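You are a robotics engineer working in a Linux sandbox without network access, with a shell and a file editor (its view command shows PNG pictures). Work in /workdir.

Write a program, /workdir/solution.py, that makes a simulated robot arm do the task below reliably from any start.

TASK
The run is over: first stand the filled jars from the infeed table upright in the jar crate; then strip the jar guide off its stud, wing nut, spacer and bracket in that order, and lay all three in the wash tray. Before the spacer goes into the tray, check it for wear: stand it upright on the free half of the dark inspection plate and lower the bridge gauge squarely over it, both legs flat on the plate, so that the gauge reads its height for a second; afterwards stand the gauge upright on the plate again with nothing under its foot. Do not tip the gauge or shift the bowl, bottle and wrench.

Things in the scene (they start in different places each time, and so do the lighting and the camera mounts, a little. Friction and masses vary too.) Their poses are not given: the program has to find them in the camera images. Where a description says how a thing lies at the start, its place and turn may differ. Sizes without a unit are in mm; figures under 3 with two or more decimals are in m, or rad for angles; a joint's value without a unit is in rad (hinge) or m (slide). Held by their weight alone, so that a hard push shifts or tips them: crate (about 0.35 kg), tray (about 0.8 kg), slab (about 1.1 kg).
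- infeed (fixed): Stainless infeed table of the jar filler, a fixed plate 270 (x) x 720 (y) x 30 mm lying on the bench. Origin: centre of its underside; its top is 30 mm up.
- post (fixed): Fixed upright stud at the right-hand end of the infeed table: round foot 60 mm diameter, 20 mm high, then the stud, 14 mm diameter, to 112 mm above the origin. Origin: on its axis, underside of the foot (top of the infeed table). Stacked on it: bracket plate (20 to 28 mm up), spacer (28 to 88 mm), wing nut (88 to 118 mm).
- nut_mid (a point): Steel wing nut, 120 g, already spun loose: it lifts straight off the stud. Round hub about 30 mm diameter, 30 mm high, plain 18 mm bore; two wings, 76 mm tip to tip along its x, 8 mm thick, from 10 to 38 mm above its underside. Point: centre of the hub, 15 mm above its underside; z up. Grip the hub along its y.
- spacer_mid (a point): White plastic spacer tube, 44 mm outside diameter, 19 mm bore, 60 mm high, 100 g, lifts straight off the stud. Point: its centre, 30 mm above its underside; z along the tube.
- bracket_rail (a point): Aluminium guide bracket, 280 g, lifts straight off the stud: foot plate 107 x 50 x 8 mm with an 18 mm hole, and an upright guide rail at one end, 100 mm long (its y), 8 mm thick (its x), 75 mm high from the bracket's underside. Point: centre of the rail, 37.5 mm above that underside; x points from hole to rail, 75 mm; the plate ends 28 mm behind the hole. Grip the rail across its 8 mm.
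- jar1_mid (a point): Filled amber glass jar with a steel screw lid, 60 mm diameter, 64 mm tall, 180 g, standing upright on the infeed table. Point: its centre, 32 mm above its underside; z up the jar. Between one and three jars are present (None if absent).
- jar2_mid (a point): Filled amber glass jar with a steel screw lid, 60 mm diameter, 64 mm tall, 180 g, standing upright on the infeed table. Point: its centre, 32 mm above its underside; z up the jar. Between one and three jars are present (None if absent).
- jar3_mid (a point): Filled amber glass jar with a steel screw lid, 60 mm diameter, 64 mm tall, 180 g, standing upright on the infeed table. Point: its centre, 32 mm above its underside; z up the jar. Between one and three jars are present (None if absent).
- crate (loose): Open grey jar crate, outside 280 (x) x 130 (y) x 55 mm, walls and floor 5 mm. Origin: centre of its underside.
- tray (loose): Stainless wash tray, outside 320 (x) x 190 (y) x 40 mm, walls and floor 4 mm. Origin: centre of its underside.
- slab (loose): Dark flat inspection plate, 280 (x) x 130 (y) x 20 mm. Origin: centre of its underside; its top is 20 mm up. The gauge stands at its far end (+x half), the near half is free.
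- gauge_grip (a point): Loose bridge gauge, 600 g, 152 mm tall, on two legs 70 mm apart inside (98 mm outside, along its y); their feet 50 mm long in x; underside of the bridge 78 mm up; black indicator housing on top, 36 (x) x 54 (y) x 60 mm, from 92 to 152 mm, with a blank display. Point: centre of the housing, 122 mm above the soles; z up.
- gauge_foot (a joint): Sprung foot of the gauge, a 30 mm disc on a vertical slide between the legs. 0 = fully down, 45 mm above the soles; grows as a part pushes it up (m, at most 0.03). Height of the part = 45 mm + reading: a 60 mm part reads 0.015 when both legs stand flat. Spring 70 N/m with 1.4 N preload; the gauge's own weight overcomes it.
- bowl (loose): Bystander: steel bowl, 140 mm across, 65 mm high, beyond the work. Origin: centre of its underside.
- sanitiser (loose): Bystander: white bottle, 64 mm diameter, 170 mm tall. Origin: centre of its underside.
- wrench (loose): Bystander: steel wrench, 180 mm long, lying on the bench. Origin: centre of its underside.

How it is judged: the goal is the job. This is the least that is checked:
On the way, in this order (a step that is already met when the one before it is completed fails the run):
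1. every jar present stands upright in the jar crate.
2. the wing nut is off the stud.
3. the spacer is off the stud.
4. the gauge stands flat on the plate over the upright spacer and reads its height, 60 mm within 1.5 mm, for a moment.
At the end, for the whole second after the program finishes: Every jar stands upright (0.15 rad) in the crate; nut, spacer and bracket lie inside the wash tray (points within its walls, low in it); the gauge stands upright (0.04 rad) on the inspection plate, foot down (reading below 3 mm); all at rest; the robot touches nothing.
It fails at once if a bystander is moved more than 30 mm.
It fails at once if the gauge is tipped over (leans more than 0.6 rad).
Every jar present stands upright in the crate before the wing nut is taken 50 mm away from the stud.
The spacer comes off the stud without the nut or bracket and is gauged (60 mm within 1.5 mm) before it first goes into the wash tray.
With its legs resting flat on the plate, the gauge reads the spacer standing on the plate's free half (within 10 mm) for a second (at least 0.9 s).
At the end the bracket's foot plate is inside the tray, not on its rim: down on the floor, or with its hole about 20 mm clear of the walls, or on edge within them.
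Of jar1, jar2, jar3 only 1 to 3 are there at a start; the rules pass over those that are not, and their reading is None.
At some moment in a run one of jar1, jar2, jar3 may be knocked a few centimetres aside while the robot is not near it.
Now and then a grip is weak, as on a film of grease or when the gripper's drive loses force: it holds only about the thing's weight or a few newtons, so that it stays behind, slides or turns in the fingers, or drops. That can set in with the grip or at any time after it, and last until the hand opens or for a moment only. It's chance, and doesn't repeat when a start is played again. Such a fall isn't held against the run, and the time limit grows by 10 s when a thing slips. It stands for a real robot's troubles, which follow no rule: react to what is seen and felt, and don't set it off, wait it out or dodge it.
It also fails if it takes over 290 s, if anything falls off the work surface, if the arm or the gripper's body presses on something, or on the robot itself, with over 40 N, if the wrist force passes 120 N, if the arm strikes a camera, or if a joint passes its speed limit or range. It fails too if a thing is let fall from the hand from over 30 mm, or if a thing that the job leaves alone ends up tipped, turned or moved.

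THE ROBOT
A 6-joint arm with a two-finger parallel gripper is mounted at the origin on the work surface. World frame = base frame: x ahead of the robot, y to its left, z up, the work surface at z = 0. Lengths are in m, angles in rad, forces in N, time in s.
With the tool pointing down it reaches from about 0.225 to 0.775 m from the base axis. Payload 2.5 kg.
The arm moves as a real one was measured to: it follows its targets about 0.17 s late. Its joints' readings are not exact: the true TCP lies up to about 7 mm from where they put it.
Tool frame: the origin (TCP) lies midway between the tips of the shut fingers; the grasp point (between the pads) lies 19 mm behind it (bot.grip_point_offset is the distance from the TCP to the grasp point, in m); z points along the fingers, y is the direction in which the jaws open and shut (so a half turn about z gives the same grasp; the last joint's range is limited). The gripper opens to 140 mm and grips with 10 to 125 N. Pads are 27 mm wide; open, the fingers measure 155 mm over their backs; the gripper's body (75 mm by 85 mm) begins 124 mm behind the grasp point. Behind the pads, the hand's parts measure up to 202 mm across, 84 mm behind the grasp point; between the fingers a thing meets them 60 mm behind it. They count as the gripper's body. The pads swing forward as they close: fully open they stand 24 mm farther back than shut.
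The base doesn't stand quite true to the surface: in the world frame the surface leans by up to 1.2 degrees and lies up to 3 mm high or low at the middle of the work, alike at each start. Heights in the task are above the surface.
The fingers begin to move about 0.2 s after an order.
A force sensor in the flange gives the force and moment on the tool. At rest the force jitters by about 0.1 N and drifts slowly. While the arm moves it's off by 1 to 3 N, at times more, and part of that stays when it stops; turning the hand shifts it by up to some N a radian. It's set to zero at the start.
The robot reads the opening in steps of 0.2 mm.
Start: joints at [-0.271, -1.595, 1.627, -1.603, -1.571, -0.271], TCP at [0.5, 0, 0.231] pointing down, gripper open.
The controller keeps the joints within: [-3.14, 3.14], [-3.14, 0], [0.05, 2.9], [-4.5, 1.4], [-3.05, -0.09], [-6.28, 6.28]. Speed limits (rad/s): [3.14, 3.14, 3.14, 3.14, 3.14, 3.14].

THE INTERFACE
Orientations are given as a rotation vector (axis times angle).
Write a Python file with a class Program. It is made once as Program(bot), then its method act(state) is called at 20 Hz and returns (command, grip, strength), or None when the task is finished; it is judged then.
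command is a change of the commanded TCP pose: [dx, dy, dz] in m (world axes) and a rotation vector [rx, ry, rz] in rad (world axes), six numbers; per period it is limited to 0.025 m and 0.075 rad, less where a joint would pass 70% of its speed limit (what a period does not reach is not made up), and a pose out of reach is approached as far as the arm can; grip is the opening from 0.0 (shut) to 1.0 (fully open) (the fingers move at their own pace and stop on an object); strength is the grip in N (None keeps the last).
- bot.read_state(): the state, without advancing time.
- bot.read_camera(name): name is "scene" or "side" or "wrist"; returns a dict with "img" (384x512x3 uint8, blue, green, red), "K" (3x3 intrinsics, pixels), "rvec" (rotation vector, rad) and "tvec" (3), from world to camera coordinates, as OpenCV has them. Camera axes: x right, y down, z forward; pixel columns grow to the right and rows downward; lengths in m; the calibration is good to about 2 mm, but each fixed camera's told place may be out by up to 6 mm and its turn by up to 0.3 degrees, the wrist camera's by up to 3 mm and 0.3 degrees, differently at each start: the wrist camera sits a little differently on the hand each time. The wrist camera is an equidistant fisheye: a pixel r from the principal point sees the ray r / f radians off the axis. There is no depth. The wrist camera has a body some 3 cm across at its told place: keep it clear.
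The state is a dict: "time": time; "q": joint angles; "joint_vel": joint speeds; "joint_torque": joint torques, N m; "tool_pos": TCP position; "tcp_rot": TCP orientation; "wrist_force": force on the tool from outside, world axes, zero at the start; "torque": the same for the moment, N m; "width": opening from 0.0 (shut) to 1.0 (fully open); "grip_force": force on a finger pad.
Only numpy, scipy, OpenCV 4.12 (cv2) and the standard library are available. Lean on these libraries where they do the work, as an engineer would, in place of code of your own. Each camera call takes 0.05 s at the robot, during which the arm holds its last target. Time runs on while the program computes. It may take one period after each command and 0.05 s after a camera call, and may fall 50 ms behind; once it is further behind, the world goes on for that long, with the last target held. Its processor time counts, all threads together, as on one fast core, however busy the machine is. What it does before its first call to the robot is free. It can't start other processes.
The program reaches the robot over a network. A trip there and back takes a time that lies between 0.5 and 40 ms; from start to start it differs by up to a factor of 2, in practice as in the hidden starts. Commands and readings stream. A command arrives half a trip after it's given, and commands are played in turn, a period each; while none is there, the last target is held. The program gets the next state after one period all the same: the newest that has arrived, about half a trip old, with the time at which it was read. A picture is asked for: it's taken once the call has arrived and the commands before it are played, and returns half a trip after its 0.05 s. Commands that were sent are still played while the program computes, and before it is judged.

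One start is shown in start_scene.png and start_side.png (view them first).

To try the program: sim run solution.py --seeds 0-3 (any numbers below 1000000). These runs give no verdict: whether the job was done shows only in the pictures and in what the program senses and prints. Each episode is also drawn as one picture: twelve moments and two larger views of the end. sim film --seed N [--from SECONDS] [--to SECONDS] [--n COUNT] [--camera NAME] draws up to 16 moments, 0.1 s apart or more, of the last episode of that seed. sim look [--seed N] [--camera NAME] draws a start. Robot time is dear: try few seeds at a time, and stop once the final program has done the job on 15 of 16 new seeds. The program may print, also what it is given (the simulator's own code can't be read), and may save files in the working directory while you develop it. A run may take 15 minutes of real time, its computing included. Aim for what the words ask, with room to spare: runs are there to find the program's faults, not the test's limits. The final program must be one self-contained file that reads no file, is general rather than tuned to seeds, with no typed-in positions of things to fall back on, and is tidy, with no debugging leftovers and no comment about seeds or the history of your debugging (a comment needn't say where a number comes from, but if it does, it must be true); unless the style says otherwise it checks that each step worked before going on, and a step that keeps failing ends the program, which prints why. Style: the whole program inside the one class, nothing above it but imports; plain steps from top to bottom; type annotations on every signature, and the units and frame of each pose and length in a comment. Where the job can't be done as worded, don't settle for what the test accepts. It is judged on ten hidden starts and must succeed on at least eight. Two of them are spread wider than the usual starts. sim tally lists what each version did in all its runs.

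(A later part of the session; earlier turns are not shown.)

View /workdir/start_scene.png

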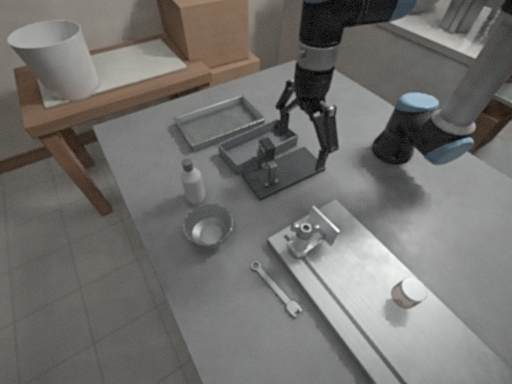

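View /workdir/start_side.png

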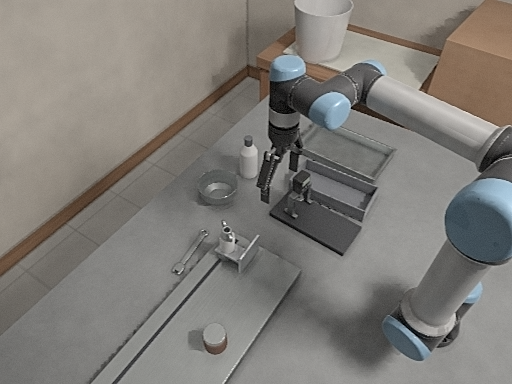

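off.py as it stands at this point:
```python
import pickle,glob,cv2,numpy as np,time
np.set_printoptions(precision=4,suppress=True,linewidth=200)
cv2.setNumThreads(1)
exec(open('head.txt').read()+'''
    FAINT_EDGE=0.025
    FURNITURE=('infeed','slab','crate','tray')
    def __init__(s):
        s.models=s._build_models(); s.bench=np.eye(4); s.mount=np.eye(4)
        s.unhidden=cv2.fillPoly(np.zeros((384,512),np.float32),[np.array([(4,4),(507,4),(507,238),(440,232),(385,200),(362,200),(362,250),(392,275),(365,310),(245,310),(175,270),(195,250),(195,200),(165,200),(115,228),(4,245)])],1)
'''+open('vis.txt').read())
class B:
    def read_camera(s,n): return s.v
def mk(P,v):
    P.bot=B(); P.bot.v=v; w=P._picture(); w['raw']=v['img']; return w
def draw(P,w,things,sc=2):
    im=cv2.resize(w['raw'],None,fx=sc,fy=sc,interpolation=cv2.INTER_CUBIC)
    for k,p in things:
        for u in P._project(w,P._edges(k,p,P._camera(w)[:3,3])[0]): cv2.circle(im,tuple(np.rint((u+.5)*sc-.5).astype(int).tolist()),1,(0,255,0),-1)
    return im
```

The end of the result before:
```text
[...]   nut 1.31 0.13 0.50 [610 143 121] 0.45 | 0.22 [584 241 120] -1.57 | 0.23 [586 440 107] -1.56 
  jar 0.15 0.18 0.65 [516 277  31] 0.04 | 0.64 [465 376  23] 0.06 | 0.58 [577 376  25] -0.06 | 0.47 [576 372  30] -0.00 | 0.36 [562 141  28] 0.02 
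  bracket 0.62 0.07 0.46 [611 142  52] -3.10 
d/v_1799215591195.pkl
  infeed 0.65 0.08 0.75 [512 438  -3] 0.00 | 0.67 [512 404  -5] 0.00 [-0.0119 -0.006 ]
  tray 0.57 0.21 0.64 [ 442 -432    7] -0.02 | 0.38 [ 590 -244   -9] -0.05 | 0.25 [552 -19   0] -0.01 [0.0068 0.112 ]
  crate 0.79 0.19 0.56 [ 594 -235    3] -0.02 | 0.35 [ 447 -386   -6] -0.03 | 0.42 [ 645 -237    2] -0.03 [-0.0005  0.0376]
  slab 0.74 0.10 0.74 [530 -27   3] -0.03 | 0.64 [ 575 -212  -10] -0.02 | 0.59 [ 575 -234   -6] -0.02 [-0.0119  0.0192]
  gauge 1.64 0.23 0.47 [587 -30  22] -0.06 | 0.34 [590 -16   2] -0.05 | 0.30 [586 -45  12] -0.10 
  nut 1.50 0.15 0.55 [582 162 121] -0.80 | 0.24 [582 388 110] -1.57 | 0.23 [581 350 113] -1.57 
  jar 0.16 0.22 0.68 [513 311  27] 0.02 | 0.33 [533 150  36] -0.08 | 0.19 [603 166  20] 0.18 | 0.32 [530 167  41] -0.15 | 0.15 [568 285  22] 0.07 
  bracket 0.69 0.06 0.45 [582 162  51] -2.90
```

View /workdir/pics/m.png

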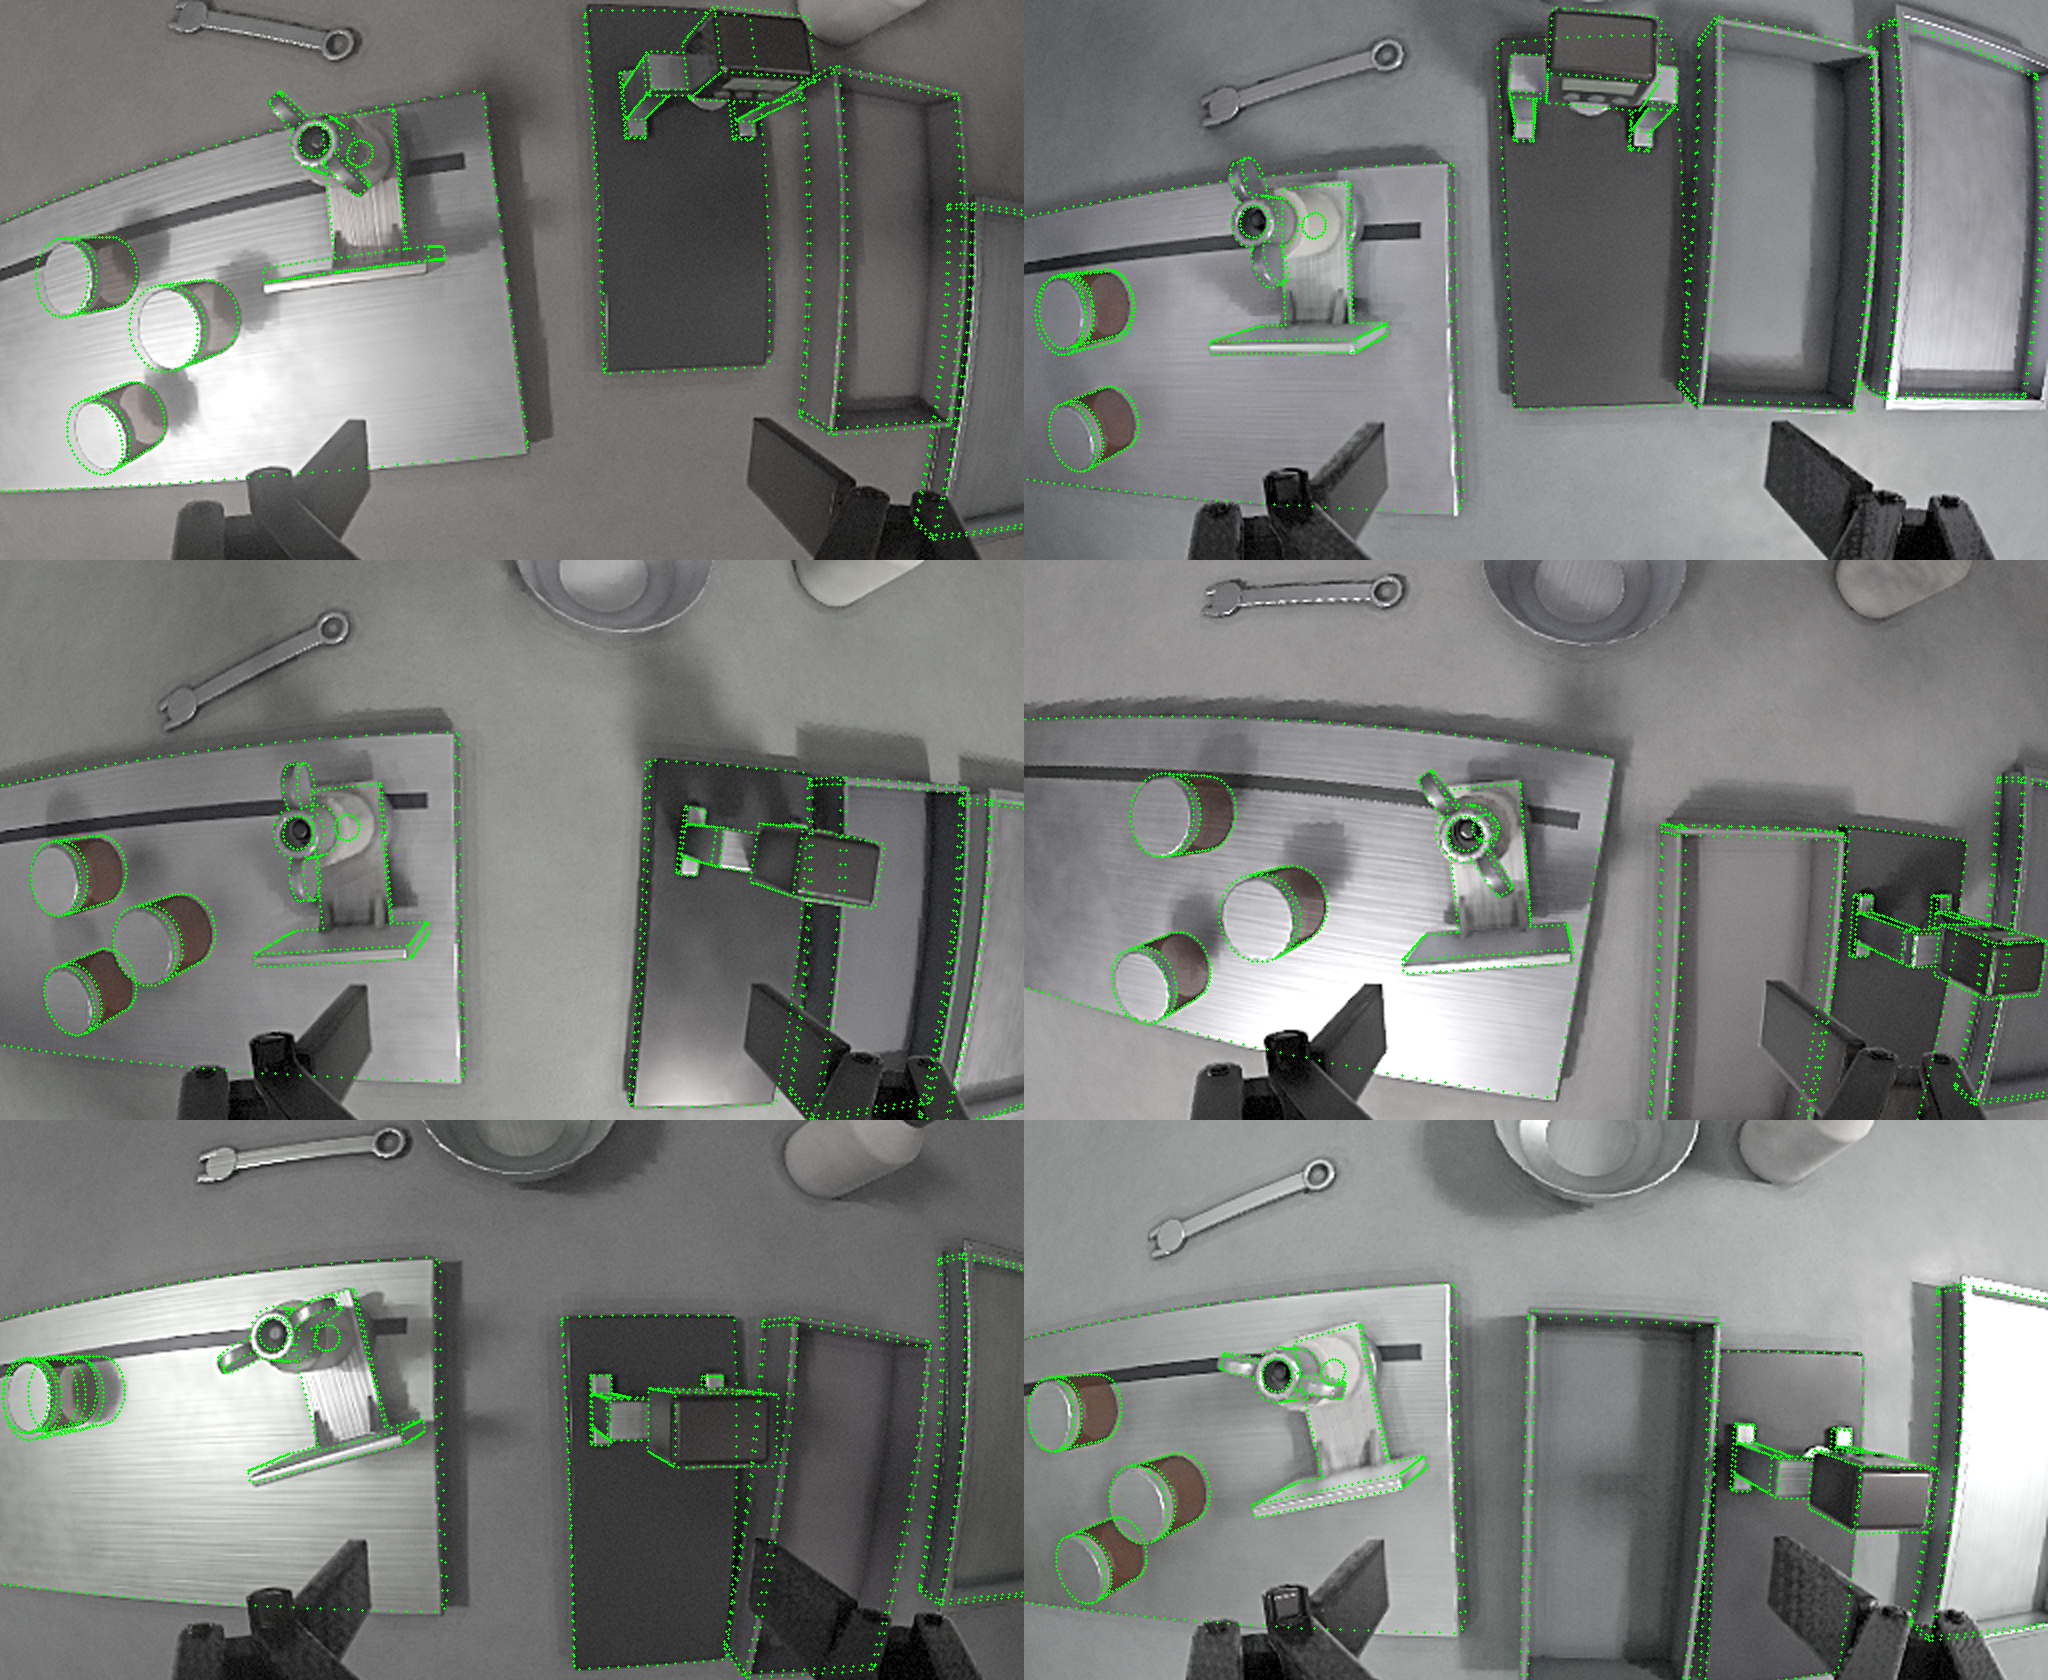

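```bash
cd /workdir; cat > t2.py <<'E'
from off import *
from scipy.optimize import least_squares
out=[]
class Q(Program):
    ex=np.zeros(4)
    def _project(s,view,points):
        rays = s._apply(np.linalg.inv(s._camera(view)@s._pose(turn=[*s.ex[2:4],0])), points)
        r = np.hypot(rays[..., 0], rays[..., 1]) + 1e-9; t=np.arctan2(r, rays[..., 2])
        return rays[..., :2] * (view["K"][0, 0]*t*(1+s.ex[0]+s.ex[1]*t*t)/r)[..., None] + view["K"][:2, 2]
D=[]
for f in sorted(glob.glob('d/v_*.pkl')):
    P=Q(); v,_=pickle.load(open(f,'rb')); V=[mk(P,v[i]) for i in (1,4,5,6,7,8,0,9)]
    th=[]
    for k,c,r,n in [('infeed',(.5,.4,0),(.15,.2),1),('tray',(.5,-.25,0),(.2,.35),1),('crate',(.5,-.25,0),(.2,.35),1),('slab',(.5,-.25,0),(.2,.35),2),('gauge',(.6,-.1,.02),(.15,.2),1),('nut',(.55,.2,.118),(.1,.2),1),('jar',(.5,.35,.03),(.2,.3),1)]:
        W=V[2:] if c[1]>0 else V[:4]
        th.append((k,max([P._fit(k,V,p) for p in P._search(k,W,P._pose(c),r,n)],key=lambda a:a[0])[1]))
    print([(k,round(p[2,3]*1000,1)) for k,p in th])
    D.append((V,th))
    if len(D)in(3,6,7):
      for k,i in (('tray',0),('jar',6),('gauge',2),('nut',6)):
        p=dict(th)[k]; c=P._apply(p,{'tray':[.14,.08,.03],'jar':[0,0,.03],'gauge':[0,0,.09],'nut':[0,0,.02]}[k])
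        u=P._project(V[i],c); out.append(cv2.getRectSubPix(draw(P,V[i],[(k,p)],5),(450,450),(u[0]*5,u[1]*5)))
cv2.imwrite(f'pics/m.png',np.vstack([np.hstack(out[i:i+4]) for i in (0,4,8)]))
for ex in [(0,0),(.01,0),(-.01,0),(-.02,0),(0,.02),(0,-.02),(.01,-.02),(.01,-.04),(0,-.04),(.02,-.04),(-.01,-.02)]:
    P.ex=np.r_[ex,0,0]
    R=np.array([[ (lambda a:(a[0],a[1][2,3]*1000))(P._fit(k,V,p,lean=k=='infeed')) for k,p in th] for V,th in D])
    print(ex,R[...,0].mean().round(4),R[...,0].mean(0).round(3),R[...,1].mean(0).round(1),R[...,0].mean(1).round(3))
E
OMP_NUM_THREADS=1 python3 t2.py
```

View /workdir/pics/m.png

```text
[('infeed', np.float64(-3.5)), ('tray', np.float64(0.3)), ('crate', np.float64(4.3)), ('slab', np.float64(3.5)), ('gauge', np.float64(24.7)), ('nut', np.float64(121.5)), ('jar', np.float64(34.9))]
[('infeed', np.float64(-6.0)), ('tray', np.float64(3.3)), ('crate', np.float64(4.3)), ('slab', np.float64(1.7)), ('gauge', np.float64(22.0)), ('nut', np.float64(119.5)), ('jar', np.float64(24.5))]
[('infeed', np.float64(-7.8)), ('tray', np.float64(8.1)), ('crate', np.float64(2.8)), ('slab', np.float64(0.6)), ('gauge', np.float64(22.0)), ('nut', np.float64(118.1)), ('jar', np.float64(22.6))]
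[('infeed', np.float64(-3.8)), ('tray', np.float64(-2.1)), ('crate', np.float64(-1.9)), ('slab', np.float64(4.4)), ('gauge', np.float64(22.0)), ('nut', np.float64(118.7)), ('jar', np.float64(24.2))]
[('infeed', np.float64(-5.4)), ('tray', np.float64(0.1)), ('crate', np.float64(3.3)), ('slab', np.float64(2.2)), ('gauge', np.float64(24.8)), ('nut', np.float64(118.3)), ('jar', np.float64(27.4))]
[('infeed', np.float64(-2.7)), ('tray', np.float64(-2.0)), ('crate', np.float64(0.6)), ('slab', np.float64(2.2)), ('gauge', np.float64(25.9)), ('nut', np.float64(121.7)), ('jar', np.float64(26.6))]
[('infeed', np.float64(-3.6)), ('tray', np.float64(2.4)), ('crate', np.float64(-0.2)), ('slab', np.float64(3.0)), ('gauge', np.float64(23.5)), ('nut', np.float64(121.1)), ('jar', np.float64(26.3))]
[('infeed', np.float64(-2.7)), ('tray', np.float64(-2.3)), ('crate', np.float64(3.3)), ('slab', np.float64(1.4)), ('gauge', np.float64(23.0)), ('nut', np.float64(120.1)), ('jar', np.float64(26.4))]
(0, 0) 0.5738 [0.721 0.521 0.557 0.631 0.493 0.479 0.614] [ -4.    1.3   2.1   2.4  23.6 119.8  26.7] [0.545 0.552 0.573 0.563 0.582 0.606 0.579 0.592]
(0.01, 0) 0.5626 [0.708 0.518 0.55  0.613 0.495 0.456 0.598] [-10.5  -5.2  -3.9  -3.5  18.4 115.1  20.7] [0.54  0.538 0.565 0.557 0.568 0.594 0.565 0.574]
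(-0.01, 0) 0.5768 [0.72  0.517 0.56  0.642 0.485 0.494 0.62 ] [  2.6   7.9   8.3   8.7  29.1 124.7  32.9] [0.543 0.561 0.574 0.565 0.59  0.607 0.58  0.595]
(-0.02, 0) 0.5665 [0.705 0.493 0.557 0.639 0.472 0.49  0.611] [  9.3  11.2  14.5  14.8  34.3 129.5  39.3] [0.529 0.557 0.566 0.556 0.577 0.596 0.572 0.578]
(0, 0.02) 0.5413 [0.664 0.517 0.535 0.588 0.482 0.435 0.567] [ -9.5  -5.7  -3.   -1.6  19.8 117.3  21.6] [0.527 0.519 0.548 0.545 0.546 0.565 0.533 0.547]
(0, -0.02) 0.5657 [0.709 0.502 0.541 0.62  0.476 0.494 0.618] [  2.4   8.6   8.2   7.2  29.  124.4  33.5] [0.536 0.557 0.571 0.556 0.58  0.589 0.562 0.576]
(0.01, -0.02) 0.5764 [0.731 0.512 0.549 0.623 0.488 0.503 0.628] [ -4.3   2.9   1.9   0.9  23.6 119.4  27.3] [0.544 0.56  0.578 0.567 0.593 0.605 0.572 0.591]
(0.01, -0.04) 0.5336 [0.65  0.485 0.508 0.583 0.452 0.46  0.599] [  2.    8.6   7.5   5.4  28.7 123.1  33.4] [0.516 0.533 0.539 0.519 0.541 0.547 0.525 0.548]
(0, -0.04) 0.5156 [0.618 0.477 0.494 0.569 0.441 0.435 0.575] [  8.    9.2  12.9  10.8  32.9 127.3  39.3] [0.502 0.521 0.519 0.501 0.516 0.528 0.503 0.535]
(0.02, -0.04) 0.5486 [0.685 0.491 0.522 0.592 0.46  0.48  0.611] [ -4.5   3.6   1.5  -0.8  23.7 118.7  27.6] [0.525 0.541 0.557 0.537 0.563 0.566 0.541 0.559]
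(-0.01, -0.02) 0.5452 [0.674 0.484 0.527 0.607 0.461 0.463 0.601] [  9.1  10.7  14.3  13.3  34.  129.   39.6] [0.522 0.545 0.546 0.533 0.554 0.565 0.539 0.556]
```

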